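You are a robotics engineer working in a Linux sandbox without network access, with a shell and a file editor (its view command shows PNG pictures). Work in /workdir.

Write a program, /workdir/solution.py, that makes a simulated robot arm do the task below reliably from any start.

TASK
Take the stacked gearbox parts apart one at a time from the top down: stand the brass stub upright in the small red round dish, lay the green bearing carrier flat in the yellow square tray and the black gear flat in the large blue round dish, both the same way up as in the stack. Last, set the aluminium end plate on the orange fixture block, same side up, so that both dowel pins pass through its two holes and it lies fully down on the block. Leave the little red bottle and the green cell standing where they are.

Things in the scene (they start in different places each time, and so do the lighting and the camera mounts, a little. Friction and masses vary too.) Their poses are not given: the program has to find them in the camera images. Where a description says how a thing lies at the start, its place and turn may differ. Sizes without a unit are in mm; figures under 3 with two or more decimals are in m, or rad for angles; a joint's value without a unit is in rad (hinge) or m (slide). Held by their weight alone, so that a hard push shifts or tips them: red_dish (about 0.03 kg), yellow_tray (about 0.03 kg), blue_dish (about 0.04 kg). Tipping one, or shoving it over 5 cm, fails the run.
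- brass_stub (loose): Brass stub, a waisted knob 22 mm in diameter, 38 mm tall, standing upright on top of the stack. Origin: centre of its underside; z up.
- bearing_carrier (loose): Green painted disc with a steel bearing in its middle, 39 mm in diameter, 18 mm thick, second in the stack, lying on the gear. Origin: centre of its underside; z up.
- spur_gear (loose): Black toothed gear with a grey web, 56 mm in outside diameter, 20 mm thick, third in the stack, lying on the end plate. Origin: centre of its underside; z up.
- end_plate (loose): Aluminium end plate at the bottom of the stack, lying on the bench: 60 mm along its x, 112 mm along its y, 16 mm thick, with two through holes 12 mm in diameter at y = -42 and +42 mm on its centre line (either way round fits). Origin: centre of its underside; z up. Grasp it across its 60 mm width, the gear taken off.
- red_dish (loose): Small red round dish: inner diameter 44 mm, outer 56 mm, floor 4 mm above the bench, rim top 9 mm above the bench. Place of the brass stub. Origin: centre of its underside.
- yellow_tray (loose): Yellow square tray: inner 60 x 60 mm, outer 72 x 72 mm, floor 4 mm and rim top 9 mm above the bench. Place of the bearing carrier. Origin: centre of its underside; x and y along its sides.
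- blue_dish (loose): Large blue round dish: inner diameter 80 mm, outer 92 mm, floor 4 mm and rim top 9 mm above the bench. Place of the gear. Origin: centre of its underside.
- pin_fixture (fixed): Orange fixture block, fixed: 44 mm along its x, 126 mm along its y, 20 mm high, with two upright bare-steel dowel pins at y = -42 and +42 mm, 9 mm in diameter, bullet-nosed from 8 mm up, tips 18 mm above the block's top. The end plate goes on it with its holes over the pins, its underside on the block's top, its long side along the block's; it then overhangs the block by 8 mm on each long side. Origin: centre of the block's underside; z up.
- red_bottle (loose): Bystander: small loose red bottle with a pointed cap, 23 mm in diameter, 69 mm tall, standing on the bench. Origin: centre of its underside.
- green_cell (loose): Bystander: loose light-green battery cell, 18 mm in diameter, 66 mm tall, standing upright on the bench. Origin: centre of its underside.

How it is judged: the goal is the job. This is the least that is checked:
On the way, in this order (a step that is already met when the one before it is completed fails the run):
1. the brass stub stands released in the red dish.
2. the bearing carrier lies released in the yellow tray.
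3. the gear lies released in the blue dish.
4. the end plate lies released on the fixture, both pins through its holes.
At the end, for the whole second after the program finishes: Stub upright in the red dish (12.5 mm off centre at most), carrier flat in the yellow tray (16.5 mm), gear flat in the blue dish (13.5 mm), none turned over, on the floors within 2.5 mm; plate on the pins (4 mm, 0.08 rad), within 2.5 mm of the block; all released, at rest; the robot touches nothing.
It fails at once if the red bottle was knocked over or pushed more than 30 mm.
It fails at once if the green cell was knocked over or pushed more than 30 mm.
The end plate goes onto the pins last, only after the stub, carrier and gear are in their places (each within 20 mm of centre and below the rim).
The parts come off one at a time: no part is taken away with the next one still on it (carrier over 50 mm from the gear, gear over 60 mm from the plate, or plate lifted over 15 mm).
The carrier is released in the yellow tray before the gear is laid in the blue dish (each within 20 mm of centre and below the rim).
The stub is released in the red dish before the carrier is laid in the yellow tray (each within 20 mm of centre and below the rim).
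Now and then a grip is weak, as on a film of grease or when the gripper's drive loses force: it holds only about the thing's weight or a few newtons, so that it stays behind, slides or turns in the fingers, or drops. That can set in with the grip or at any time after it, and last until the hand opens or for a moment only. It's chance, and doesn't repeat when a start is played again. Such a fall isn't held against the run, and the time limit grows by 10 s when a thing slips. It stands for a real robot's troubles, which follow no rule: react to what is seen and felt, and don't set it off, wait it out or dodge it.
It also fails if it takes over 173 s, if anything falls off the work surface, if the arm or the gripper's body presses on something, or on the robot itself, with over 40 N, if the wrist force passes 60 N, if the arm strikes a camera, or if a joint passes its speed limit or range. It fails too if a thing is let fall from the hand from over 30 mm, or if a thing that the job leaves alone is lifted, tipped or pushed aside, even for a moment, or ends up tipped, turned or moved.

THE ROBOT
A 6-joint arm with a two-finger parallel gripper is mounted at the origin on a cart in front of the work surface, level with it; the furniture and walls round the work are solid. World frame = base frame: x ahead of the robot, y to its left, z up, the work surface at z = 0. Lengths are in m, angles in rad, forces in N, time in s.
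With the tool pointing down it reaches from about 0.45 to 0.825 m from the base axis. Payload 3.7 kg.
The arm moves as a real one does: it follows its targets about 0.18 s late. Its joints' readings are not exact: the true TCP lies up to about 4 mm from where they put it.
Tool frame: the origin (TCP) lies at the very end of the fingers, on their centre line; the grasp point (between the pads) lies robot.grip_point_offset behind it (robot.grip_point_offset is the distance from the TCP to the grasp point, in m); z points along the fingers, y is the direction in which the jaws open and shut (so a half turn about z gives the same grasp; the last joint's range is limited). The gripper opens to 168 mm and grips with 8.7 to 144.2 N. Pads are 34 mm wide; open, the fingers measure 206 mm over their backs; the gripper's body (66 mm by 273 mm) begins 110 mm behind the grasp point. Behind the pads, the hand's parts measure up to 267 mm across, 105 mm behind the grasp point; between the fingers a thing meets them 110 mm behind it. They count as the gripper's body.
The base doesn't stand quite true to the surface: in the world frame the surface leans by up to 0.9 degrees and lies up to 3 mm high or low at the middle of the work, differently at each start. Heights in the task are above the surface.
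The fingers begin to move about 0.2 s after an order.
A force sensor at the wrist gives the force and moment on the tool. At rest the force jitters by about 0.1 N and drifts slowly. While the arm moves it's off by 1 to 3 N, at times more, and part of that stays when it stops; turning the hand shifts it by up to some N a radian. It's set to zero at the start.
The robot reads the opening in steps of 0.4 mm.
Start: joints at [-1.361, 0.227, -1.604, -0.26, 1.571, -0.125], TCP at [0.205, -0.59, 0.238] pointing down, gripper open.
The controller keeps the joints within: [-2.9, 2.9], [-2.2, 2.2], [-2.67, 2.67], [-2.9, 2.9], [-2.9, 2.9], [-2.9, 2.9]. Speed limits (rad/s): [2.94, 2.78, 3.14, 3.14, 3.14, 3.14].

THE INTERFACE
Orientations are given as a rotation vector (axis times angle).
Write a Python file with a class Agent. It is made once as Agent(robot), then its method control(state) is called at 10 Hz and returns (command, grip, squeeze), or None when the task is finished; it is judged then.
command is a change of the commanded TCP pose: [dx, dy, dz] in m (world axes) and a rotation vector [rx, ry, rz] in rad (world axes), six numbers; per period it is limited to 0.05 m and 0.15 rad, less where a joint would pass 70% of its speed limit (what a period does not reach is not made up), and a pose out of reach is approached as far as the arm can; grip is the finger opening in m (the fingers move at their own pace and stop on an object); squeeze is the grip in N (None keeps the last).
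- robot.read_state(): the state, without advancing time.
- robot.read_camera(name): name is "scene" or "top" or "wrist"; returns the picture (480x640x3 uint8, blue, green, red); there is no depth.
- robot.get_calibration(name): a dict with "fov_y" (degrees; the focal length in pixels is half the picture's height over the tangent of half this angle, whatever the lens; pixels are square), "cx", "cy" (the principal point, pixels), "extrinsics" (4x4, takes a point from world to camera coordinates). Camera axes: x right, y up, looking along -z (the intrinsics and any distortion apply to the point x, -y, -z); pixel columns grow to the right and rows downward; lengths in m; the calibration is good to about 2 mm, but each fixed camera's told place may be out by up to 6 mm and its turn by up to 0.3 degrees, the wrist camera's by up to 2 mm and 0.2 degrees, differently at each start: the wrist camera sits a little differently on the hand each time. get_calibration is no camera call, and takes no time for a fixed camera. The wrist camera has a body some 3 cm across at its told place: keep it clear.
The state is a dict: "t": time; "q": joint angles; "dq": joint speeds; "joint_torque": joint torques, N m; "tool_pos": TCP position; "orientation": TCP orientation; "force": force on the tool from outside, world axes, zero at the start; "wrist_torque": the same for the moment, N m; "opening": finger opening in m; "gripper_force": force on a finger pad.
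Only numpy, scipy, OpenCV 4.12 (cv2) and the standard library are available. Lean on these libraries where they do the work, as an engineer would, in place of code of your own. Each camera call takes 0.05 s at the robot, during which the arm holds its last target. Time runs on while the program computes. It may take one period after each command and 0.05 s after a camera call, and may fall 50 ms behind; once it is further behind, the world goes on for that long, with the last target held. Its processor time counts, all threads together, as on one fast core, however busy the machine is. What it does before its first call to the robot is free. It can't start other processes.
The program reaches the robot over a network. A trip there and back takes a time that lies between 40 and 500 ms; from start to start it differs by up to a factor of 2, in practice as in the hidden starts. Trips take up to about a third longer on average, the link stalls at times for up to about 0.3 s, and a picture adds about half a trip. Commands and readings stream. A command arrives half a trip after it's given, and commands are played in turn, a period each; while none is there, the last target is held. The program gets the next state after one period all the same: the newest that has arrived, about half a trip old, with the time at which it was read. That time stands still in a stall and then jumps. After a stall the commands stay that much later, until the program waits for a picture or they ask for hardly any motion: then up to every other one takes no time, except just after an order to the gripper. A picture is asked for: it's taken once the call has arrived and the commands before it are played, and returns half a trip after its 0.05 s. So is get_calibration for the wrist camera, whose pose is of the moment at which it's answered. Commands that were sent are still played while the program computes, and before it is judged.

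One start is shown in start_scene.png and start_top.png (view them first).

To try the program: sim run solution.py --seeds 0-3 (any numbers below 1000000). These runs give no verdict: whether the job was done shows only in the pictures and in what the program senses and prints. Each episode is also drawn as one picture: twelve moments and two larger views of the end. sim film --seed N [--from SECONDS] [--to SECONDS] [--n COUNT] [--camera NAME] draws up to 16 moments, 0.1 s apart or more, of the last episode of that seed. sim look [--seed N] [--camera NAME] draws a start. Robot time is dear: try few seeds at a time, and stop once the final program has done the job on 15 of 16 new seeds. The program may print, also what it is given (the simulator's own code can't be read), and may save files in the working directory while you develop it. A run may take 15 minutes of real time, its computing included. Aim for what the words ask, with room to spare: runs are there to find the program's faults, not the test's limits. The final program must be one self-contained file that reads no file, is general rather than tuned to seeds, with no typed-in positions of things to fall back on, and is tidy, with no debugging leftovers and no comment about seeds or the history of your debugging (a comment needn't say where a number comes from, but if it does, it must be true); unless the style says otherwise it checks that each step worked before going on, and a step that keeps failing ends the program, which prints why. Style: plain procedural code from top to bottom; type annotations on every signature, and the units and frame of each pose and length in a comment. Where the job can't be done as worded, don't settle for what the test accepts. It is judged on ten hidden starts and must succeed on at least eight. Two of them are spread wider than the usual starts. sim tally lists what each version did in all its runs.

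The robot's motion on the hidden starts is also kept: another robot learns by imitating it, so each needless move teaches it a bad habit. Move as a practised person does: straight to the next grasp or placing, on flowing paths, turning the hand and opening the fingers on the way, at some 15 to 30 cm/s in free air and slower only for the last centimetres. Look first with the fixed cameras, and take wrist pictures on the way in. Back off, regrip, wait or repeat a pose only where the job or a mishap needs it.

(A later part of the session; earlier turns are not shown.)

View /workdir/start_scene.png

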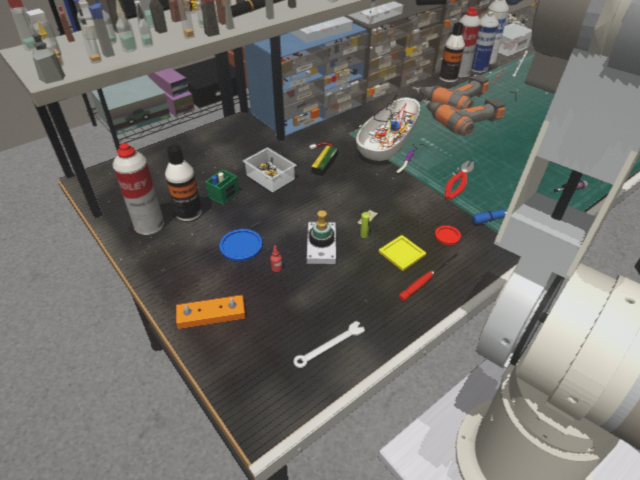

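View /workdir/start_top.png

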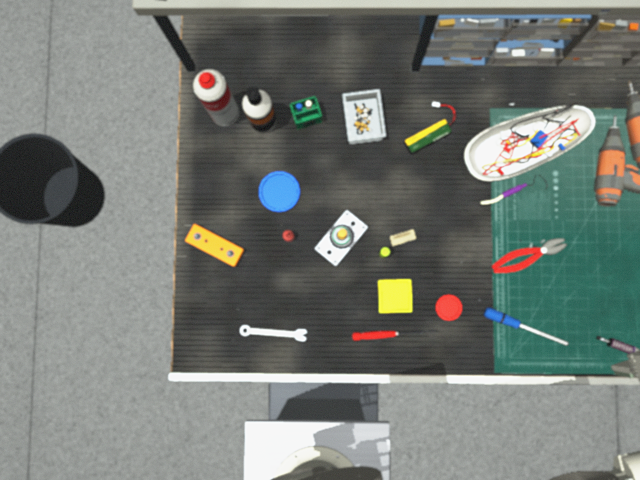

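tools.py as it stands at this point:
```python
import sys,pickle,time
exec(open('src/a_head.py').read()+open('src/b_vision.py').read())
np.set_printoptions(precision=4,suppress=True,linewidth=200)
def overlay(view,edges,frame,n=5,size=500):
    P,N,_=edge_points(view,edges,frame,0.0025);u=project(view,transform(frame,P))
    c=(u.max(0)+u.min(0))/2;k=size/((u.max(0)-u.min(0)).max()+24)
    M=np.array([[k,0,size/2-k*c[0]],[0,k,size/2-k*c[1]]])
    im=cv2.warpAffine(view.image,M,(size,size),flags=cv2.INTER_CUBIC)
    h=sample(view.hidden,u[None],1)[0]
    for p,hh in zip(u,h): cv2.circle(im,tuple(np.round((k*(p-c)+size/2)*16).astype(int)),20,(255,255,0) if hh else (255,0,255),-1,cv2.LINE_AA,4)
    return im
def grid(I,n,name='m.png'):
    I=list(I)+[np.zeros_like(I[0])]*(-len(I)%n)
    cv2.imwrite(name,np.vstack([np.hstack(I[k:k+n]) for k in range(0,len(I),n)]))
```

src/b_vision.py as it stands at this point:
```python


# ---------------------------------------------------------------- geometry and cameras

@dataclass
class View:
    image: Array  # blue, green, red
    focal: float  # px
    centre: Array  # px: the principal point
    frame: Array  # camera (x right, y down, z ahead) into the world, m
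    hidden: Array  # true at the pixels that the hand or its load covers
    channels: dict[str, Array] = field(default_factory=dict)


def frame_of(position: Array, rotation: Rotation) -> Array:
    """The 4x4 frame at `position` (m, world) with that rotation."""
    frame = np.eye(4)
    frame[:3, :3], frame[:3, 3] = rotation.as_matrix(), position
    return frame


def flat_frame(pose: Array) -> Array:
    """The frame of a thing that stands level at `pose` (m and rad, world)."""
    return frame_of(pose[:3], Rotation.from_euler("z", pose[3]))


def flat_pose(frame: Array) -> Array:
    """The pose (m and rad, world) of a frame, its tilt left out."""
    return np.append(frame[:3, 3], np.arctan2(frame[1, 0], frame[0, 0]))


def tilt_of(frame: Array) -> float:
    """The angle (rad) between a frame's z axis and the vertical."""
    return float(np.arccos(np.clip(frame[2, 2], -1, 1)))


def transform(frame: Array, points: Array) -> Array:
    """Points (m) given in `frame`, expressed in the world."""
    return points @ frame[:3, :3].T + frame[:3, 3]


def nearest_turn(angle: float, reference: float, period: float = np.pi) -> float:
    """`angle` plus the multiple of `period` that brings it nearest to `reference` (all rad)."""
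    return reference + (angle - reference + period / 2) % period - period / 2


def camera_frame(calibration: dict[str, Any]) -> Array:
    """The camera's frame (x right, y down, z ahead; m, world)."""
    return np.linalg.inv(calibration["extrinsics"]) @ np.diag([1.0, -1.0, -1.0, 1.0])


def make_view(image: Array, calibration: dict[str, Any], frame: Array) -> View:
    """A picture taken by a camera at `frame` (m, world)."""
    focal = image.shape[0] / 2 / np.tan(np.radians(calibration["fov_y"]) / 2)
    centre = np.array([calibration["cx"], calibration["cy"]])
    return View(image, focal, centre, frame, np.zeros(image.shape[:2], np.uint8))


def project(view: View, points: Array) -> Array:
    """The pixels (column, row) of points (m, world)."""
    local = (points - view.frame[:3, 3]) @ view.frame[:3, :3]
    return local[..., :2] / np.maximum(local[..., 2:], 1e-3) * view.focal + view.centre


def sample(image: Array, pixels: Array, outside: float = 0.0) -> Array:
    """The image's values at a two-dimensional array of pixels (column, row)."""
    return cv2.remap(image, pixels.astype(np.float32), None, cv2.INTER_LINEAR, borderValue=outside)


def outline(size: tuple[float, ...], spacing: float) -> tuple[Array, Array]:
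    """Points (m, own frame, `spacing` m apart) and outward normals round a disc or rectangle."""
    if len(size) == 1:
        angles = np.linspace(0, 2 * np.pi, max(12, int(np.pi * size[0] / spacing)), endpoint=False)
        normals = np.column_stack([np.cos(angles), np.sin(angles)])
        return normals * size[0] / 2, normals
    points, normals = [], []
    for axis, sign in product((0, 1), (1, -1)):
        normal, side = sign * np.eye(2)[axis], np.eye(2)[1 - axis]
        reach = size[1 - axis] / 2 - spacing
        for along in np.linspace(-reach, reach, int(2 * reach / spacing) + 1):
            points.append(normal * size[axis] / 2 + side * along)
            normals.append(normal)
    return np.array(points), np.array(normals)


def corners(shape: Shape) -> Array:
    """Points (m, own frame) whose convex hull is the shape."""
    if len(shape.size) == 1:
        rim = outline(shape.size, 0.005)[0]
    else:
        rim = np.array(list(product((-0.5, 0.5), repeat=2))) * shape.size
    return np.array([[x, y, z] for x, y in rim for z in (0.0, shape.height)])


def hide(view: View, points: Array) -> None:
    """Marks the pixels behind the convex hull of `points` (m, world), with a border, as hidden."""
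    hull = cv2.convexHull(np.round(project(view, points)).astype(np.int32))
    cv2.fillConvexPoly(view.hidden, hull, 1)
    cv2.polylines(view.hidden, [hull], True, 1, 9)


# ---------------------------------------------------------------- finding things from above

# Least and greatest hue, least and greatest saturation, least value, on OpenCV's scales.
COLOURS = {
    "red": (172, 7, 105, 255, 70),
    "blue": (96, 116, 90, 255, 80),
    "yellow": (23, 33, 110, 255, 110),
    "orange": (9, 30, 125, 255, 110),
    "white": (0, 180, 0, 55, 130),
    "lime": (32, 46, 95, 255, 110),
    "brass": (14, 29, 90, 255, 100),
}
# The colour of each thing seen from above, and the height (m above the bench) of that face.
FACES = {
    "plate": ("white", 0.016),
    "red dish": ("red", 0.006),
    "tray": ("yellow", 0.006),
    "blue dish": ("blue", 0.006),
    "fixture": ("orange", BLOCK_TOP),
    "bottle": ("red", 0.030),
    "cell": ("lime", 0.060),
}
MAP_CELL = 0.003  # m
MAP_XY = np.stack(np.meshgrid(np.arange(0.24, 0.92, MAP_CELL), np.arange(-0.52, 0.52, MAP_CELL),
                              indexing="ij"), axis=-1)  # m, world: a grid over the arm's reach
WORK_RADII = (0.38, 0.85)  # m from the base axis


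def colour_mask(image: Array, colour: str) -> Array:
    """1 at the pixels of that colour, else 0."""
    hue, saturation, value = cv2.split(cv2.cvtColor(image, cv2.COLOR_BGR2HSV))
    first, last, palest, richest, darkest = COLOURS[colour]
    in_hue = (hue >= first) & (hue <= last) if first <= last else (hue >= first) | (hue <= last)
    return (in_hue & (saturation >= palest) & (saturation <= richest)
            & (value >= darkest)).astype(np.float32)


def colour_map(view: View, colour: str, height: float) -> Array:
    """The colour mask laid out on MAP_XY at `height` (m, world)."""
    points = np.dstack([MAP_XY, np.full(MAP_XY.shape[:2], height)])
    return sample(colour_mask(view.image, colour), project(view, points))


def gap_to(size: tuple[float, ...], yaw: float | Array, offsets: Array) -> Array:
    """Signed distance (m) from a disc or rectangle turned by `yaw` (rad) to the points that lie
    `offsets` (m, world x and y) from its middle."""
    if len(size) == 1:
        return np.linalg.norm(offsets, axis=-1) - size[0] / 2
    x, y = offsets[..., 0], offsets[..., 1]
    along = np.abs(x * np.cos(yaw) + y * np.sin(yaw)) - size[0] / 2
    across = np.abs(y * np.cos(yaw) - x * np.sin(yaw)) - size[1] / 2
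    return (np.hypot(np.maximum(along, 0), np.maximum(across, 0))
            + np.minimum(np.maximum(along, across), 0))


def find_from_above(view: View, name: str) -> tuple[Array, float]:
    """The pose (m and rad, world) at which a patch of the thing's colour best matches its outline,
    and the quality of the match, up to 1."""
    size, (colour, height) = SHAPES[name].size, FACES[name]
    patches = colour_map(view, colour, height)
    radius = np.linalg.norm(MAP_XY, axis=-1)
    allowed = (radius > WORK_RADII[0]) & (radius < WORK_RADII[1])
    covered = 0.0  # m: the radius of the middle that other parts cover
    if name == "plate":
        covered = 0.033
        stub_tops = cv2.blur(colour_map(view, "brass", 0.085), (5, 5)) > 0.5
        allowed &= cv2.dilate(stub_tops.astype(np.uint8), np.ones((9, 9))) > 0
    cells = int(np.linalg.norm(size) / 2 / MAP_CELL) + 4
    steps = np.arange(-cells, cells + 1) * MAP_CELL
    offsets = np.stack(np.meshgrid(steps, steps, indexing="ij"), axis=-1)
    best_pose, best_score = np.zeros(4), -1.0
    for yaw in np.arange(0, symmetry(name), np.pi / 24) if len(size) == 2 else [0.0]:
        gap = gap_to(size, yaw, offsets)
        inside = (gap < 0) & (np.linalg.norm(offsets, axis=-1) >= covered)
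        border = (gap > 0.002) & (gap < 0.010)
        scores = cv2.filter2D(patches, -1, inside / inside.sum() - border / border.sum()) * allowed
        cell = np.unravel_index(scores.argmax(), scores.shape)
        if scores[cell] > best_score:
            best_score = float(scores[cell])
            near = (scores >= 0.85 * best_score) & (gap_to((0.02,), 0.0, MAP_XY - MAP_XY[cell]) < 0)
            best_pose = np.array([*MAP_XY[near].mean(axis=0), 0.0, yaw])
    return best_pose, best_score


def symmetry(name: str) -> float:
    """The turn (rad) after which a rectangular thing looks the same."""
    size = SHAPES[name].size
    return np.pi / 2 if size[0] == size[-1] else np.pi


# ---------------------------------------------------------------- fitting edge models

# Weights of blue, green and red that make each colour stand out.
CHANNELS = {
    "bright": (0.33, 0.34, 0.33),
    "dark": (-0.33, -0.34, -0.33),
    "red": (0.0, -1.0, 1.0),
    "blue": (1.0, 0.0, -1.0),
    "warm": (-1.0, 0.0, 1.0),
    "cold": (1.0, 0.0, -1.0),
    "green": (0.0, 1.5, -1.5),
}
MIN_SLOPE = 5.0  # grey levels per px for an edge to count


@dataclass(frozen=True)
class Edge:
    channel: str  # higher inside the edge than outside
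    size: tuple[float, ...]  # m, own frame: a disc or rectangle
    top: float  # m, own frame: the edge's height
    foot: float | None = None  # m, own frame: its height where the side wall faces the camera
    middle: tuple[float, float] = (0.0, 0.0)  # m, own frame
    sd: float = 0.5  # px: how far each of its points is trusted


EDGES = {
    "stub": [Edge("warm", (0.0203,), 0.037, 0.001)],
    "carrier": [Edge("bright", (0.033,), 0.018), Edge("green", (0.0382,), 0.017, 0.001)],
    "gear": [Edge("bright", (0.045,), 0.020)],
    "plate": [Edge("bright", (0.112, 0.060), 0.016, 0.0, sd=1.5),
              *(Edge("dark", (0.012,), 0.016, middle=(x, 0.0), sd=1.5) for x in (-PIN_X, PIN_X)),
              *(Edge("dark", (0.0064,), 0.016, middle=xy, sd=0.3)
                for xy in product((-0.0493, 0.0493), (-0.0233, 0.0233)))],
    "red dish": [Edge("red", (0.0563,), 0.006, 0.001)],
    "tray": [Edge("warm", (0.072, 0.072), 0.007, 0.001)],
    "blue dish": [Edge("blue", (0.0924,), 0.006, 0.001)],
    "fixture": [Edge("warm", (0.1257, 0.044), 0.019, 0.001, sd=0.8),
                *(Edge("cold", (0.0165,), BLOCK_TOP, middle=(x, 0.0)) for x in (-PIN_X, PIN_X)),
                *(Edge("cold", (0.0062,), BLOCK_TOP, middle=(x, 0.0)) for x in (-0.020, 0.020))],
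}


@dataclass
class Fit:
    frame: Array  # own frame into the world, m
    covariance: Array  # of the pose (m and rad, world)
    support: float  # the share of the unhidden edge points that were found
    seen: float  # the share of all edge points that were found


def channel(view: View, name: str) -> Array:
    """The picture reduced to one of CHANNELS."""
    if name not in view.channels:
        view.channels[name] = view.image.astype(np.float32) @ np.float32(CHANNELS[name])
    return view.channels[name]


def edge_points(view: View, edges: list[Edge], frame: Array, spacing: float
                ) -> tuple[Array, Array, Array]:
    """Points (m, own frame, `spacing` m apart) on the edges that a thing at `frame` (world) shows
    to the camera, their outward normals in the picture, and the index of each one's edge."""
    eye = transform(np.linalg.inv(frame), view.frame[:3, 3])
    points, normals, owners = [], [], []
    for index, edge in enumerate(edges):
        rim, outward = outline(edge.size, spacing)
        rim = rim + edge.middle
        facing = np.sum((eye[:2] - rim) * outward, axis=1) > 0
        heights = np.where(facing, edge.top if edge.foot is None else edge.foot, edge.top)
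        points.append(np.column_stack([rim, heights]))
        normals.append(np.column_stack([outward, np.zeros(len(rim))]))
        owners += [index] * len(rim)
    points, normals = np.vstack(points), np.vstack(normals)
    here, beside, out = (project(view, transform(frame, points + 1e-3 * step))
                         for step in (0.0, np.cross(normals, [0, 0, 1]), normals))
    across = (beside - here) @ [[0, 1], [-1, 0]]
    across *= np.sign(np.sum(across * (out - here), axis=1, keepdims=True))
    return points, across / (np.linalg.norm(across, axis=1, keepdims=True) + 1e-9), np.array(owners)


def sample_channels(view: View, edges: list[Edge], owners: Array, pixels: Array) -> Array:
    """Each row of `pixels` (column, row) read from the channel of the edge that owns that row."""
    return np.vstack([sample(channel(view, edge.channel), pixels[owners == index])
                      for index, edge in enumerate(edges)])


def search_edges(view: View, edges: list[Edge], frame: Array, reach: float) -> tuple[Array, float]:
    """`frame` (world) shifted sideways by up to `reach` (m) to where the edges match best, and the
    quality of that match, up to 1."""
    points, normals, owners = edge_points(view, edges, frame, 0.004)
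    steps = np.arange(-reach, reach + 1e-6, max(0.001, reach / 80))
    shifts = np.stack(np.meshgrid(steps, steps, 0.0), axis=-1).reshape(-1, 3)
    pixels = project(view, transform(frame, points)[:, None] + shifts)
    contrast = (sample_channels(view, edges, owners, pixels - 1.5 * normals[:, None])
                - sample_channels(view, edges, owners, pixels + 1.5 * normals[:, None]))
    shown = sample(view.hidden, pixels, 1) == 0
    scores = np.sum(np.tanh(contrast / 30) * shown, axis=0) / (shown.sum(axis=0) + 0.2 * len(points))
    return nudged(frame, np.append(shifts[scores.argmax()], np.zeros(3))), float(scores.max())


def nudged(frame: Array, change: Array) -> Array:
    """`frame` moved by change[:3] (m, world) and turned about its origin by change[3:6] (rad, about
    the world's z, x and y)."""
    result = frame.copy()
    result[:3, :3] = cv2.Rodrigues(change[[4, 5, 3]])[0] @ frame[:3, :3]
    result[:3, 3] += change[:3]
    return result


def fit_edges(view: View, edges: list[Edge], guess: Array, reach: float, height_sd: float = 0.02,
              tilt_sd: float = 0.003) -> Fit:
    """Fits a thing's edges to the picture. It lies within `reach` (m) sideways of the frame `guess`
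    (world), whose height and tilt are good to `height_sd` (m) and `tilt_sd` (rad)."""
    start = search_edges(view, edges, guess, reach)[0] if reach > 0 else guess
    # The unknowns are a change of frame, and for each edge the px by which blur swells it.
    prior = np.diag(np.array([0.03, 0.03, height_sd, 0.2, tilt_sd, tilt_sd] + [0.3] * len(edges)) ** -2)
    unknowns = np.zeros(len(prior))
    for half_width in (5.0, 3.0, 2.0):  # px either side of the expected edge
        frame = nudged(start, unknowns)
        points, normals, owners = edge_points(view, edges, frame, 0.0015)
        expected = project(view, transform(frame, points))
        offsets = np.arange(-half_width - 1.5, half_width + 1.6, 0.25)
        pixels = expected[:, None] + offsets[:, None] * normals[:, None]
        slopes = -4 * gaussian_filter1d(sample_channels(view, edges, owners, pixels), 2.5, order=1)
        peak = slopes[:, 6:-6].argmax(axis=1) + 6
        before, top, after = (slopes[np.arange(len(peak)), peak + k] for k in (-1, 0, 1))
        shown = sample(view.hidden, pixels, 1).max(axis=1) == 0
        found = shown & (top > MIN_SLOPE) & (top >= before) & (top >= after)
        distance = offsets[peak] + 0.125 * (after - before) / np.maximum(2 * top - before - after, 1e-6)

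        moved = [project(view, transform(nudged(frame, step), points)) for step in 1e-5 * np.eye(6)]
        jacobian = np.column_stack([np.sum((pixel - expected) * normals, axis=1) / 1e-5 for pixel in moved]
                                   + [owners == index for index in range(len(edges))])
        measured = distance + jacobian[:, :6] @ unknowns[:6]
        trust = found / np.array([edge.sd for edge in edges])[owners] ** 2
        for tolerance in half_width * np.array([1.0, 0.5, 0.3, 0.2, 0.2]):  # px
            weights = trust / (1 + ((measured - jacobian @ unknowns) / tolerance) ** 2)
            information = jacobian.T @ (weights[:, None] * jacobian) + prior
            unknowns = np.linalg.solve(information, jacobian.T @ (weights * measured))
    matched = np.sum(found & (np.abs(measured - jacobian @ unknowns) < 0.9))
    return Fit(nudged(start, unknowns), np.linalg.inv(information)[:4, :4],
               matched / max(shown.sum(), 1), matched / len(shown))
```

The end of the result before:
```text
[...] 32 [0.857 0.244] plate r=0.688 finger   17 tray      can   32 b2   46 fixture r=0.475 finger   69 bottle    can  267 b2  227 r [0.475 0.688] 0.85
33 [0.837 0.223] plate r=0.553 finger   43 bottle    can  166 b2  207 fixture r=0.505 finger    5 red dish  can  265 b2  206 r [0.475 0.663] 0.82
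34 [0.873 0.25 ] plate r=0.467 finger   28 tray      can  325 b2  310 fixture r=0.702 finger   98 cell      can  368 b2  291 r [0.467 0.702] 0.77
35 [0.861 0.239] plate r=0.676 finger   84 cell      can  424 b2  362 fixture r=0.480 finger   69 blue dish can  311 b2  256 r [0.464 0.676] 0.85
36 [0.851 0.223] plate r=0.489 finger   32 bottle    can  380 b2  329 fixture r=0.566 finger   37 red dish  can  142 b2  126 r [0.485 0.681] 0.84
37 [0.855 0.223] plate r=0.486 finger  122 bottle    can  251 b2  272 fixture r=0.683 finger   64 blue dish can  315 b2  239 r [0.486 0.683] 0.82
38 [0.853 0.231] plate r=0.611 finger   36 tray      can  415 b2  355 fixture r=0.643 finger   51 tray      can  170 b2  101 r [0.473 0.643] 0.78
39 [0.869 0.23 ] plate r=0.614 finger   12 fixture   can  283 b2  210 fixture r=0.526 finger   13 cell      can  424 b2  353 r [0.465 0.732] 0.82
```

```bash
cd /workdir; python3 - <<'E'
s=open('src/b_vision.py').read()
s=s.replace('''for x in (-0.020, 0.020))],
}''','''for x in (-0.020, 0.020))],
    "bottle": [Edge("red", (0.023,), 0.036, 0.001, sd=1.0)],
    "cell": [Edge("lime", (0.018,), 0.065, sd=1.0)],
}''').replace('''    "green": (0.0, 1.5, -1.5),
''','''    "green": (0.0, 1.5, -1.5),
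    "lime": (-1.0, 1.0, 0.0),
''')
open('src/b_vision.py','w').write(s)
E
cat > src/c_world.py <<'E'


# ---------------------------------------------------------------- what is known of the scene

MAPPED = list(FACES)  # the things whose poses are estimated together
STACK_LEVELS = {"stub": 0.054, "carrier": 0.036, "gear": 0.016}  # m above the plate's underside
FINGER_WIDTH = 0.036  # m, along the tool's x
FINGER_THICKNESS = 0.019  # m, along the tool's y
HAND_ROW = 352  # px: the hand fills the wrist picture from this row down


class Mishap(Exception):
    """A step didn't work, but can be tried again."""


class Failure(Exception):
    """The job can't be finished."""


@dataclass
class Job:
    robot: Any
    state: dict[str, Any]
    target: Array = field(init=False)  # the commanded hand pose (m and rad, world)
    opening: float = 0.168  # m, as ordered
    squeeze: float = 10.0  # N, as ordered
    calibration: dict[str, Any] = field(init=False)  # of the wrist camera
    mount: Array = field(init=False)  # the wrist camera's frame into the tool frame, m
    poses: Array = field(init=False)  # one pose (m and rad, world) for each of MAPPED
    covariance: Array = field(init=False)  # of those poses, flattened
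    moved: dict[str, Array] = field(default_factory=dict)  # frames (m, world) of parts off the stack
    load: str | None = None  # the part in the hand
    load_frame: Array = field(init=False)  # its own frame into the tool frame, m


def hand_rotation(hand: Array) -> Rotation:
    """The tool's rotation in a hand pose (m and rad, world); with no pitch it points down."""
    return Rotation.from_euler("ZYX", [hand[3], hand[4], np.pi])


def tool_frame(job: Job) -> Array:
    """The tool's frame (m, world) as last reported."""
    return frame_of(job.state["tool_pos"], Rotation.from_rotvec(job.state["orientation"]))


def hand_pose(frame: Array) -> Array:
    """The hand pose (m and rad, world) of a tool frame, its roll left out."""
    return np.append(frame[:3, 3], Rotation.from_matrix(frame[:3, :3]).as_euler("ZYX")[:2])


def frame_for(job: Job, name: str) -> Array:
    """The frame (m, world) at which a thing that isn't in the hand is believed to be."""
    if name in job.moved:
        return job.moved[name]
    if name in STACK_LEVELS:
        return flat_frame(job.poses[MAPPED.index("plate")] + [0, 0, STACK_LEVELS[name], 0])
    return flat_frame(job.poses[MAPPED.index(name)])


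def bench_height(job: Job, place: Array) -> float:
    """The bench's height (m, world) at `place` (m, world x and y): a plane through the things."""
    design = np.column_stack([np.ones(len(MAPPED)), job.poses[:, :2] - place[:2]])
    return float(np.linalg.solve(design.T @ design + np.diag([0, 1e-3, 1e-3]), design.T @ job.poses[:, 2])[0])


def obstacles(job: Job, ignored: tuple[str | None, ...]) -> Array:
    """Points (m, world) that cover the tops of all things but the ignored ones."""
    points = []
    for name, shape in SHAPES.items():
        if name not in ignored:
            rim = outline(shape.size, 0.004)[0]
            face = np.vstack([rim, rim[::3] / 2, [[0.0, 0.0]]])
            body = transform(frame_for(job, name), np.vstack(
                [np.column_stack([face, np.full(len(face), z)]) for z in (shape.height, 0.0)]))
            body = body if tilt_of(frame_for(job, name)) > 0.1 else body[:len(face)]
            points.append(np.column_stack([body[:, :2], np.full(len(body), body[:, 2].max())]))
    return np.vstack(points)


def survey(job: Job) -> None:
    """Finds everything in the top camera's picture, before the arm moves."""
    calibration = job.robot.get_calibration("top")
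    view = make_view(job.robot.read_camera("top"), calibration, camera_frame(calibration))
    job.poses = np.zeros((len(MAPPED), 4))
    for pose, name in zip(job.poses, MAPPED):
        pose[:], quality = find_from_above(view, name)
        if quality < 0.35:
            raise Failure(f"the {name} isn't to be seen from above")
        pose[:] = flat_pose(fit_edges(view, EDGES[name][:1], flat_frame(pose), 0, 0.0005).frame)
    # Most of the error is shared (the camera's told pose, the bench's height and lean), so a close
    # look at one thing corrects the others too. The columns are x, y, z and yaw.
    places = job.poses[:, :2] - job.poses[:, :2].mean(axis=0)
    own = np.diag([4.0 if name in ("bottle", "cell") else 1.0 for name in MAPPED])
    job.covariance = (np.kron(np.ones_like(own), np.diag([0.007, 0.007, 0.004, 0.005]) ** 2)
                      + np.kron(places @ places.T, np.diag([0.006, 0.006, 0.012, 0.0]) ** 2)
                      + np.kron(own, np.diag([0.0007, 0.0007, 0.0005, 0.008]) ** 2))

    job.calibration = job.robot.get_calibration("wrist")
    job.state = job.robot.read_state()
    job.mount = np.linalg.inv(tool_frame(job)) @ camera_frame(job.calibration)
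    job.target = hand_pose(tool_frame(job)) * [1, 1, 1, 1, 0]


def update_map(job: Job, view: View, name: str, least_seen: float) -> bool:
    """Corrects the map by a thing's edges in a wrist picture (a Kalman update), if at least that
    share of them is found."""
    index = MAPPED.index(name)
    block = slice(4 * index, 4 * index + 4)
    pose, spread = job.poses[index], job.covariance[block, block]
    reach = 0.005 + 2 * np.sqrt(spread[0, 0] + spread[1, 1])  # m
    fit = fit_edges(view, EDGES[name], flat_frame(pose), reach)
    if fit.support < 0.6 or fit.seen < least_seen:
        return False
    distance = np.linalg.norm(pose[:3] - job.state["tool_pos"])  # m: the arm's errors grow with it
    noise = 1.5 * fit.covariance + np.diag([1, 1, 2, 30]) * (0.0002 + 0.006 * distance) ** 2
    surprise = flat_pose(fit.frame) - pose
    surprise[3] = nearest_turn(surprise[3], 0.0)
    if surprise @ np.linalg.solve(spread + noise, surprise) > 25:
        if distance > 0.16 or fit.support < 0.75 or name == "fixture":
            return False
        spread += np.diag([0.01, 0.01, 0.0, 0.1]) ** 2  # it has been pushed
    gain = job.covariance[:, block] @ np.linalg.inv(spread + noise)
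    job.poses += (gain @ surprise).reshape(-1, 4)
    job.covariance -= gain @ job.covariance[block]
    return True


def update_surroundings(job: Job, view: View, done: str) -> None:
    """Corrects the map by the things that show well in a wrist picture, but for one already done."""
    for name in MAPPED:
        column, row = project(view, frame_for(job, name)[:3, 3])
        in_view = 40 < column < view.image.shape[1] - 40 and 20 < row < HAND_ROW - 20
        if in_view and name not in (done, job.load, *job.moved):
            update_map(job, view, name, 0.6)
E
cat > src/d_motion.py <<'E'


# ---------------------------------------------------------------- moving

PERIOD = 0.1  # s
CRUISE_SPEED = 0.28  # m/s
LIFT_SPEED = 0.20  # m/s
TURN_SPEED = 1.1  # rad/s
SIDE_MARGIN = 0.016  # m: kept beside things on the way
TOP_MARGIN = 0.012  # m: kept above them
LEAST_HEIGHT = 0.030  # m above the bench: clears the hand tools that lie about
CONTACT_FORCE = 4.0  # N


def step_to(job: Job, hand: Array) -> Command:
    """The command that takes the target to a hand pose (m and rad, world) in one period."""
    turn = (hand_rotation(hand) * hand_rotation(job.target).inv()).as_rotvec()
    step = np.concatenate([hand[:3] - job.target[:3], turn])
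    job.target = hand.copy()
    return step, job.opening, job.squeeze


def hold(job: Job, periods: int) -> Steps:
    """Stays where it is."""
    for _ in range(periods):
        yield step_to(job, job.target)


def progress(duration: float, ease: int = 4) -> Array:
    """The share of a move done after each period: as much as `duration` (s) at full speed, with a
    smooth start and stop of `ease` periods each."""
    whole, rest = divmod(max(duration / PERIOD, 1.0), 1)
    speeds = np.convolve(np.append(np.ones(int(whole)), rest), np.hanning(ease + 2)[1:-1])
    return np.cumsum(speeds) / speeds.sum()


def delayed(shares: Array, delay: int, length: int) -> Array:
    """`shares` begun `delay` periods late and continued to `length` periods."""
    return np.concatenate([np.zeros(delay), shares, np.ones(length)])[:length]


def load_is_gone(job: Job) -> bool:
    """Whether the fingers have closed past the width of the part that they should hold."""
    return job.load is not None and job.state["opening"] < SHAPES[job.load].size[-1] - 0.005


def follow(job: Job, path: Array) -> Steps:
    """Plays a path of hand poses (m and rad, world), one a period; brakes if the load is lost."""
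    for hand in path:
        step = hand - job.target
        yield step_to(job, hand)
        if load_is_gone(job):
            lost_at = job.state["tool_pos"]
            for share in (0.7, 0.4, 0.15):
                yield step_to(job, job.target + share * step * [1, 1, step[2] > 0, 1, 1])
            lose_load(job, lost_at)


def lose_load(job: Job, lost_at: Array) -> None:
    """Notes that the load left the hand near `lost_at` (m, world)."""
    part, job.load = job.load, None
    if np.linalg.norm(lost_at[:2] - frame_for(job, part)[:2, 3]) > 0.03:
        job.moved[part] = flat_frame(np.array([*lost_at[:2], bench_height(job, lost_at), job.target[3]]))
    raise Mishap(f"the {part} slipped out of the fingers")


def safe_heights(job: Job, route: Array, opening: float) -> Array:
    """The least TCP height (m, world) at each hand pose (m and rad, world) of a route."""
    tops = obstacles(job, (job.load,))
    offsets = tops[:, :2] - route[:, None, :2]
    yaws = route[:, None, 3]
    fingers = (FINGER_WIDTH + 0.1 * np.abs(route[:, 4]).max(), opening + 2 * FINGER_THICKNESS)
    dip = FINGER_WIDTH / 2 * np.abs(np.sin(route[:, 4]))  # m: a pitched finger's corner below the TCP
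    bodies = [(gap_to(fingers, yaws, offsets), dip)]
    if job.load is not None:
        ahead = job.load_frame[0, 3] * np.stack([np.cos(yaws), np.sin(yaws)], axis=-1)
        hang = transform(job.load_frame, corners(SHAPES[job.load]))[:, 2].max()  # m below the TCP
        bodies.append((gap_to(SHAPES[job.load].size, yaws, offsets - ahead), np.maximum(dip, hang)))
    travelled = np.linalg.norm(route[:, :2] - route[0, :2], axis=1)
    floor = bench_height(job, route[len(route) // 2]) + np.minimum(LEAST_HEIGHT, 0.01 + travelled)
    return np.max([np.maximum(np.where(gaps < SIDE_MARGIN, tops[:, 2] + TOP_MARGIN, -1).max(axis=1), floor)
                   + below for gaps, below in bodies], axis=0)


def bowed_route(start: Array, goal: Array, bow: float, shares: Array) -> Array:
    """Hand poses (m and rad, world) at those shares of the way, bowed `bow` (m) to one side."""
    route = start + shares[:, None] * (goal - start)
    side = (goal - start)[[1, 0]] * [1, -1]
    route[:, :2] += bow * np.sin(np.pi * shares)[:, None] * side / (np.linalg.norm(side) + 1e-9)
    return route


def choose_bow(job: Job, goal: Array, opening: float) -> tuple[float, float]:
    """The bow and length (m) of a short, low route within reach to a hand pose (m and rad, world)."""
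    ends = np.linalg.norm([job.target[:2], goal[:2]], axis=1)  # m from the base axis
    options = []
    for bow in np.linalg.norm(goal[:2] - job.target[:2]) * np.array([0, 1, -1, 2, -2, 3, -3]) / 12:
        route = bowed_route(job.target, goal, bow, np.linspace(0, 1, 25))
        radii = np.linalg.norm(route[:, :2], axis=1)
        overreach = max(min(0.46, *ends) - radii.min(), radii.max() - max(0.68, *ends), 0.0)
        length = np.linalg.norm(np.diff(route[:, :2], axis=0), axis=1).sum()
        climb = max(safe_heights(job, route, opening).max(), job.target[2], goal[2])
        options.append((length + 1.5 * climb + 20 * overreach, bow, length))
    return min(options)[1:]


def travel(job: Job, goal: Array, opening: float) -> Steps:
    """Goes to a hand pose (m and rad, world), or as far above it as its neighbours need, in one
    arc: rising, crossing and sinking overlap as far as is safe. Sets the opening (m) on the way."""
    start = job.target.copy()
    widest = SHAPES[job.load].size[-1] if job.load else max(opening, min(job.opening, 0.09))
    bow, length = choose_bow(job, goal, widest)
    crossing = progress(max(length / CRUISE_SPEED, np.abs(goal - start)[3:].max() / TURN_SPEED), 5)
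    grid = np.linspace(0, 1, 60)
    needed = safe_heights(job, bowed_route(start, goal, bow, grid), widest)
    end = max(goal[2], needed[-1])
    peak = max(needed.max(), start[2], end)
    rising = progress((peak - start[2]) / LIFT_SPEED)
    sinking = progress(max((peak - end) / LIFT_SPEED, min((peak - end) / 0.06, PERIOD * len(crossing) / 2)))

    def timed(wait: int, linger: int) -> tuple[Array, Array]:
        """Shares of the way and heights (m, world), crossing after `wait` periods and ending the
        descent `linger` periods after the crossing."""
        count = max(wait + len(crossing) + linger, len(rising), len(sinking))
        heights = (start[2] + (peak - start[2]) * delayed(rising, 0, count)
                   - (peak - end) * delayed(sinking, count - len(sinking), count))
        return delayed(crossing, wait, count), heights

    for wait, linger in sorted(product(range(len(rising) + 1), range(len(sinking) + 1)), key=sum):
        shares, heights = timed(wait, linger)
        aside = shares * (length + 0.06 * abs(goal[3] - start[3]))  # m that a finger has moved
        if np.all((heights >= np.interp(shares, grid, needed) - 0.003) | (aside < 0.0015)):
            break
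    path = bowed_route(start, goal, bow, shares)
    path[:, 2] = heights
    yield from follow(job, path[:wait + 1])
    job.opening = opening
    yield from follow(job, path[wait + 1:])


def lower(job: Job, goal: Array, level_above: float, until_contact: bool) -> Steps:
    """Goes down to a hand pose (m and rad, world), in line with it from `level_above` (m) over it.
    With `until_contact` it creeps the last millimetres, and on past the goal, until it touches.
    Returns whether it touched anything."""
    start, rest_force = job.target.copy(), job.state["force"].copy()
    shift = max(np.linalg.norm((goal - start)[:2]) / 0.08, np.abs(goal - start)[3:].max() / 0.6)  # s
    shares = progress(shift, 3)
    floor = goal[2] - (0.007 if until_contact else 0.0)
    speed = 0.0  # m/s, downward
    for share in delayed(shares, 0, 100):
        height = job.target[2]
        if share >= 1 and height <= floor + 1e-6 and (not until_contact or job.state["tool_pos"][2] < floor + 0.001):
            break
        lowest = floor if share > 0.9 else min(height, goal[2] + level_above)
        if until_contact:  # the readings come late, so the target mustn't run far ahead of them
            lowest = max(lowest, min(height, goal[2], job.state["tool_pos"][2] - 0.002))
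        way = max(height - max(lowest, goal[2] + 0.003 * until_contact), 0.0)  # m left to brake in
        speed = min(speed + 0.04, 0.12, 0.008 + np.sqrt(0.3 * way), (height - lowest) / PERIOD)
        hand = start + share * (goal - start)
        hand[2] = height - speed * PERIOD
        yield from follow(job, hand[None])
        push = job.state["force"][2] - rest_force[2]
        if push > (CONTACT_FORCE if job.state["tool_pos"][2] < goal[2] + 0.006 else 2 * CONTACT_FORCE):
            return True
    return False


def look(job: Job, settle: int = 3) -> Steps:
    """Lets the arm come to rest and returns the wrist camera's view."""
    yield from follow(job, np.tile(job.target, (settle, 1)))
    image = job.robot.read_camera("wrist")
    job.state = job.robot.read_state()
    tool = tool_frame(job)
    if load_is_gone(job):
        lose_load(job, tool[:3, 3])
    missed = hand_pose(tool) - job.target
    missed[3] = nearest_turn(missed[3], 0.0, 2 * np.pi)
    if np.linalg.norm(missed[:3]) > 0.003 or abs(missed[3]) > 0.02:  # commands were cut short
        job.target = job.target + missed
    view = make_view(image, job.calibration, tool @ job.mount)
    view.hidden[HAND_ROW:] = 1
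    for side in (1, -1):
        faces = side * (job.state["opening"] / 2 + np.array([0.0, FINGER_THICKNESS]))
        hide(view, transform(tool, np.array(list(product((-0.016, 0.016), faces, (0.0, -0.11))))))
    return view
E
cat > src/e_job.py <<'E'


# ---------------------------------------------------------------- the job

PLACES = {"stub": "red dish", "carrier": "tray", "gear": "blue dish", "plate": "fixture"}
# m: the fingertips' height above the part's underside. It keeps them clear of the rims and bench.
TIP_HEIGHTS = {"stub": 0.011, "carrier": 0.010, "gear": 0.010, "plate": 0.005}
# m: how far off the middle of its place a part may be and still count as well placed.
TOLERANCES = {"stub": 0.010, "carrier": 0.010, "gear": 0.011, "plate": 0.003}
CARRY_SQUEEZE = 30.0  # N
SET_DOWN_SQUEEZE = 10.0  # N: the arm is stiff, so the part must be able to slide when it lands
ATTEMPTS = 5


def seat_pose(job: Job, part: str) -> Array:
    """The pose (m and rad, world) that a part has in its place."""
    return flat_pose(frame_for(job, PLACES[part])) + [0, 0, BLOCK_TOP if part == "plate" else DISH_FLOOR, 0]


def finger_room(tops: Array, hand: Array, opening: float) -> float:
    """The gap (m) between the fingers, at a hand pose (m and rad, world) and that opening (m), and
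    those of the points `tops` (m, world) that reach up to them."""
    tall = tops[tops[:, 2] > hand[2] - 0.003]
    size = (FINGER_WIDTH, opening + 2 * FINGER_THICKNESS)
    return float(gap_to(size, hand[3], tall[:, :2] - hand[:2]).min(initial=0.1))


def awkwardness(tops: Array, before: Array, hand: Array, opening: float) -> float:
    """The cost of a hand pose (m and rad, world) reached from `before`: turning the wrist, little
    room round the fingers at that opening (m), and the wide gripper body reaching beyond the work."""
    twist, twist_before = (pose[3] - np.arctan2(pose[1], pose[0]) for pose in (hand, before))
    body_reach = np.linalg.norm(hand[:2]) + 0.137 * abs(np.sin(twist))  # m from the base axis
    room = finger_room(tops, hand, opening)
    return (abs(twist - twist_before) + 0.2 * twist ** 2 + 20 * max(abs(twist) - 2.2, 0)
            + 60 * max(body_reach - 0.78, 0) + 40 * max(0.022 - room, 0) + 600 * max(0.008 - room, 0))


def hand_over(pose: Array, yaw: float, ahead: float, height: float) -> Array:
    """The hand pose (m and rad, world) with that yaw (rad) that has a thing at `pose` (m and rad,
    world) `ahead` (m) along the tool's x and `height` (m) below the fingertips."""
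    return np.array([pose[0] - ahead * np.cos(yaw), pose[1] - ahead * np.sin(yaw), pose[2] + height, yaw, 0.0])


def yaw_choices(job: Job, part: str, pose: Array) -> Array:
    """The yaws (rad) with which the hand can hold a part at `pose` (m and rad, world)."""
    bearing = np.arctan2(pose[1], pose[0])
    if part == "plate":
        return nearest_turn(pose[3], bearing) + np.array([-np.pi, 0.0, np.pi])
    unturned = job.target[3] + bearing - np.arctan2(job.target[1], job.target[0])
    return unturned + np.arange(-15, 16) * np.pi / 24


def plan_grasp(job: Job, part: str, pose: Array) -> Array:
    """The hand pose (m and rad, world) for grasping a part at `pose` (m and rad, world). The plate
    is taken off its middle if a finger would otherwise lack room, here or at the fixture."""
    tops, opening = obstacles(job, (part,)), SHAPES[part].size[-1] + 0.012
    options = []
    for yaw, ahead in product(yaw_choices(job, part, pose),
                              np.arange(-6, 7) * 0.005 if part == "plate" else [0.0]):
        hand = hand_over(pose, yaw, ahead, TIP_HEIGHTS[part])
        cost = awkwardness(tops, job.target, hand, opening) + 60 * abs(ahead) + 10 * ahead
        if part == "plate":
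            cost += plan_release(job, part, hand, ahead)[0]
        options.append((cost, hand))
    return min(options, key=lambda option: option[0])[1]


def plan_release(job: Job, part: str, grasp: Array, ahead: float) -> tuple[float, Array]:
    """The cost and the hand pose (m and rad, world) for setting down a part that was taken at the
    hand pose `grasp` and is `ahead` (m) along the tool's x."""
    tops, seat = obstacles(job, (part, PLACES[part])), seat_pose(job, part)
    hands = [hand_over(seat, yaw, ahead, TIP_HEIGHTS[part]) for yaw in yaw_choices(job, part, seat)]
    return min(((awkwardness(tops, grasp, hand, SHAPES[part].size[-1] + 0.006), hand) for hand in hands),
               key=lambda option: option[0])


def opening_for(job: Job, part: str, hand: Array, wish: float) -> float:
    """The opening (m) round a part at a hand pose (m and rad, world): `wish` (m) free on either
    side, or less where a neighbour is close."""
    width = SHAPES[part].size[-1]
    room = finger_room(obstacles(job, (part, PLACES[part])), hand, width)
    return width + 2 * float(np.clip(0.4 * room, 0.002, wish))


def locate(job: Job, view: View, part: str) -> Array:
    """The frame (m, world) of a part that the hand hovers over."""
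    if "plate" not in job.moved and part not in job.moved:
        if not update_map(job, view, "plate", 0.35) and part == "plate":
            raise Mishap("the plate isn't where it was")
    update_surroundings(job, view, "plate")
    guess = frame_for(job, part)
    if part == "plate" and part not in job.moved:
        return guess
    fit = fit_edges(view, EDGES[part], guess, 0.010, 0.0005)
    if fit.support < 0.6 or fit.seen < 0.3:
        raise Mishap(f"the {part} isn't where it was")
    return fit.frame


def grip(job: Job, part: str, frame: Array) -> Steps:
    """Closes the fingers on a part at `frame` (m, world), and checks the width and force."""
    width, ordered = SHAPES[part].size[-1], job.state["t"]
    job.opening, job.squeeze = 0.0, CARRY_SQUEEZE
    while job.state["gripper_force"] < 0.6 * CARRY_SQUEEZE and job.state["t"] < ordered + 2.0:
        yield from hold(job, 1)
    if abs(job.state["opening"] - width) > 0.004 or job.state["gripper_force"] < 0.6 * CARRY_SQUEEZE:
        raise Mishap(f"the grip on the {part} is {job.state['opening'] * 1000:.0f} mm wide"
                     f" and {job.state['gripper_force']:.0f} N strong")
    job.load = part
    frame = flat_frame(np.append(frame[:3, 3], job.target[3]))
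    job.load_frame = np.linalg.inv(frame_of(job.target[:3], hand_rotation(job.target))) @ frame


def pick(job: Job, part: str) -> Steps:
    """Goes to a part, looks at it on the way in, and grips it."""
    grasp = plan_grasp(job, part, flat_pose(frame_for(job, part)))
    first_look = job.covariance[0, 0] > 0.004 ** 2
    rise = SHAPES[part].height - TIP_HEIGHTS[part]  # m: the part's top above the fingertips
    hover = grasp + [0, 0, rise + (0.045 if first_look else 0.030), 0, 0]
    yield from travel(job, hover, opening_for(job, part, grasp, 0.012 if part == "stub" else 0.008))
    view = yield from look(job)
    frame = locate(job, view, part)
    pose = flat_pose(frame)
    if part == "plate":
        grasp = plan_grasp(job, part, pose)
    else:
        grasp = hand_over(pose, grasp[3], 0.0, TIP_HEIGHTS[part])
    if (yield from lower(job, grasp, rise + 0.008, False)):
        raise Mishap(f"the fingers met something on the way to the {part}")
    yield from grip(job, part, frame)


def measure_load(job: Job, view: View) -> None:
    """Finds how the part sits in the fingers, and hides it in the view."""
    tool = tool_frame(job)
    is_plate = job.load == "plate"
    fit = fit_edges(view, EDGES[job.load], tool @ job.load_frame, 0.006,
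                    0.01 if is_plate else 0.0005, 0.02 if is_plate else 0.003)
    if fit.support > 0.6 and fit.seen > 0.25:
        job.load_frame = np.linalg.inv(tool) @ fit.frame
    hide(view, transform(tool @ job.load_frame, corners(SHAPES[job.load])))


def is_seated(job: Job, part: str, frame: Array) -> bool:
    """Whether a part at `frame` (m, world) is properly in its place."""
    offset = flat_pose(frame) - seat_pose(job, part)
    if part == "plate" and (abs(nearest_turn(offset[3], 0.0)) > 0.05 or offset[2] > 0.0025):
        return False
    return bool(np.linalg.norm(offset[:2]) < TOLERANCES[part] and offset[2] < 0.005
                and tilt_of(frame) < (0.05 if part == "plate" else 0.15))


def place(job: Job, part: str) -> Steps:
    """Carries the part to its place, looks on the way in, sets it down, and checks the result."""
    release = plan_release(job, part, job.target, job.load_frame[0, 3])[1]
    hover = release + [0, 0, 0.036, 0, 0]
    if part == "plate":  # a little short, so that the block's end shows beyond the plate's
        hover[:2] -= 0.012 * np.array([np.cos(hover[3]), np.sin(hover[3])])
    yield from travel(job, hover, 0.0)
    view = yield from look(job)
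    measure_load(job, view)
    update_map(job, view, PLACES[part], 0.1 if part == "plate" else 0.3)
    update_surroundings(job, view, PLACES[part])

    seat = seat_pose(job, part)
    held = flat_pose(tool_frame(job) @ job.load_frame)
    seat[3] = nearest_turn(seat[3], held[3]) if part == "plate" else held[3]
    turn = seat[3] - held[3]
    offset = Rotation.from_euler("z", turn).apply(held[:3] - job.state["tool_pos"])  # m, world
    release = np.array([*(seat[:3] - offset), job.target[3] + turn, 0.0])
    job.squeeze = SET_DOWN_SQUEEZE + 400 * abs(job.load_frame[0, 3]) * (part == "plate")
    touched = yield from lower(job, release, 0.024 if part == "plate" else 0.012, True)

    job.load, job.opening = None, opening_for(job, part, release, 0.007)
    job.moved[part] = flat_frame(seat)
    view = yield from look(job, 4)
    fit = fit_edges(view, EDGES[part], flat_frame(seat), 0.004, 0.003, 0.03)
    if fit.support < 0.6 or not is_seated(job, part, fit.frame):
        raise Mishap(f"the {part} doesn't lie properly on the {PLACES[part]}")
    job.moved[part] = fit.frame


def recover(job: Job, part: str) -> Steps:
    raise Failure("no recovery yet")
    yield


def move_part(job: Job, part: str) -> Steps:
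    """Brings one part to its place, starting again after a mishap."""
    for _ in range(ATTEMPTS):
        try:
            yield from pick(job, part)
            yield from place(job, part)
            return
        except Mishap as mishap:
            print(f"{job.state['t']:.1f} s: {mishap}")
        yield from recover(job, part)
        if is_seated(job, part, frame_for(job, part)):
            return
    raise Failure(f"the {part} isn't in its place after {ATTEMPTS} attempts")


def run(job: Job) -> Steps:
    """The whole job."""
    try:
        survey(job)
        for part in PLACES:
            yield from move_part(job, part)
        yield from travel(job, job.target + [0, 0, 0.07, 0, 0], job.opening)
        print("Done: all four parts are in their places.")
    except Failure as failure:
        print(f"Stopped: {failure}.")


class Agent:
    def __init__(self, robot: Any) -> None:
        self.job = Job(robot, {})
        self.steps = run(self.job)

    def control(self, state: dict[str, Any]) -> Command | None:
        self.job.state = state
        return next(self.steps, None)
E
cat > src/z_dev.py <<'E'


import pickle, time, os, traceback
np.set_printoptions(precision=1,suppress=True,linewidth=200)
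REC=dict(log=[],pics=[],fits=[]); TAG=f'd/run_{int(time.time()*10)%10**7}'; JOB=[None]
def P(*a): print(f"[{JOB[0].state['t']:5.1f}]",*a)
def _name(e):
    return next((k for k,v in EDGES.items() if v[0] is e[0]),'?')
_fit=fit_edges
def fit_edges(view,edges,guess,*a,**k):
    f=_fit(view,edges,guess,*a,**k)
    REC['fits'].append((len(REC['pics'])-1,_name(edges),guess,f.frame,f.support,f.seen))
    if VERBOSE and REC['pics'] and f.seen>.1: P('   fit',_name(edges),(flat_pose(f.frame)-flat_pose(guess))*1000,'sd',np.sqrt(np.diag(f.covariance))[:3]*1000,f'tilt {tilt_of(f.frame):.3f} sup {f.support:.2f} seen {f.seen:.2f}')
    return f
_look=look
def look(job,*a,**k):
    v=yield from _look(job,*a,**k)
    REC['pics'].append(job.state['t'])
    pickle.dump(dict(image=v.image,focal=v.focal,centre=v.centre,frame=v.frame,hidden=v.hidden.copy(),state=job.state,poses=job.poses.copy(),cov=job.covariance.copy(),moved=dict(job.moved),load=job.load,load_frame=getattr(job,'load_frame',None),target=job.target,mount=job.mount),open(f"{TAG}/p{len(REC['pics'])-1}.pkl",'wb'))
    if VERBOSE: P('look',len(REC['pics'])-1,job.load,job.target*1000,'miss',(job.state['tool_pos']-job.target[:3])*1000)
    return v
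_lower=lower
def lower(job,goal,lv,uc,*a,**k):
    f0=job.state['force'].copy()
    r=yield from _lower(job,goal,lv,uc,*a,**k)
    if uc or r: P('lower',job.load,'touch',r,f"meas-goal {1000*(job.state['tool_pos'][2]-goal[2]):.1f} cmd-goal {1000*(job.target[2]-goal[2]):.1f}",job.state['force']-f0)
    return r
_A=Agent
class Agent(_A):
    def control(self,state):
        if JOB[0] is None: os.makedirs(TAG,exist_ok=True); print(TAG); self.f=open(TAG+'/log.txt','w',buffering=1)
        JOB[0]=j=self.job
        try: c=super().control(state)
        except Exception: traceback.print_exc(); print(traceback.format_exc()); c=None
        if c is not None: self.f.write(' '.join(f'{x:.5f}' for x in [state['t'],*j.target,*state['tool_pos'],*state['force'],state['opening'],state['gripper_force'],j.opening,j.squeeze,len(REC['pics']),list(SHAPES).index(j.load) if j.load else -1,*state['wrist_torque']])+'\n')
        else: pickle.dump(REC,open(TAG+'/rec.pkl','wb'))
        return c
E
cat > mk.sh <<'E'
cat src/[a-e]_*.py > solution.py
cat solution.py src/z_dev.py > dev.py; echo "VERBOSE=${1:-1}" >> dev.py; [ -n "$2" ] && cat $2 >> dev.py; python3 -m py_compile dev.py
E
sed -i "s#exec(.*#exec(open('solution.py').read())#" tools.py
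sh mk.sh; sim run dev.py --seeds 2
```

```text
seed 2: ran (10.62 s, 0.13 s of it while the program computed)
  peaks (forces smoothed over 0.04 s; joint_speed as a share of its limit): {'wrist_N': 9.14, 'joint_speed': 0.2}
  printed:
    d/run_2180134
    [  4.2] look 0 None [586.3  44.  137.   74.8   0. ] miss [ 0.1 -1.2  1.5]
    [  4.2]    fit plate [-10.2  -3.3  -0.8   2.8] sd [0.1 0.1 0.4] tilt 0.002 sup 0.87 seen 0.69
    [  4.2]    fit red dish [-0.   1.  -1.1 -0.1] sd [0.4 0.8 2.6] tilt 0.001 sup 1.00 seen 1.00
    [  4.2]    fit blue dish [ 2.  -4.6 10.   0.1] sd [0.8 0.8 2. ] tilt 0.001 sup 0.99 seen 0.45
    [  4.2]    fit bottle [-1.9 -0.2 -6.3  0.1] sd [0.2 0.6 5.7] tilt 0.001 sup 1.00 seen 1.00
    [  4.2]    fit stub [ 2.9 -0.4 -0.2  5.9] sd [0.2 0.1 0.5] tilt 0.002 sup 0.83 seen 0.83
    [  7.5] look 1 stub [ 607.3  -73.7   49.6 -115.9    0. ] miss [0.2 0.2 0.9]
    [  7.5]    fit stub [-3.8  0.9  0.   0.1] sd [0.2 0.3 0.5] tilt 0.001 sup 1.00 seen 0.21
    [  7.5]    fit red dish [-0.5  0.  -3.  -0. ] sd [0.5 0.2 1.9] tilt 0.000 sup 1.00 seen 0.44
    [  7.5]    fit bottle [ -2.2   3.8 -12.7  -0. ] sd [0.4 1.1 3. ] tilt 0.000 sup 0.85 seen 0.85
    [  8.6] lower stub touch True meas-goal 2.2 cmd-goal 0.0 [-0.9  0.1  5.7]
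    [  9.2] look 2 None [ 607.   -73.8   11.7 -115.9    0. ] miss [ 0.3 -0.3  0.8]
    [  9.2]    fit stub [-3.1  0.1  1.3 -7.5] sd [0.8 0.3 2.4] tilt 0.017 sup 0.55 seen 0.43
    9.2 s: the stub doesn't lie properly on the red dish
    Stopped: no recovery yet.
seed 2 drawn, picture: /workdir/pics/film_4_2.png
1 run
```

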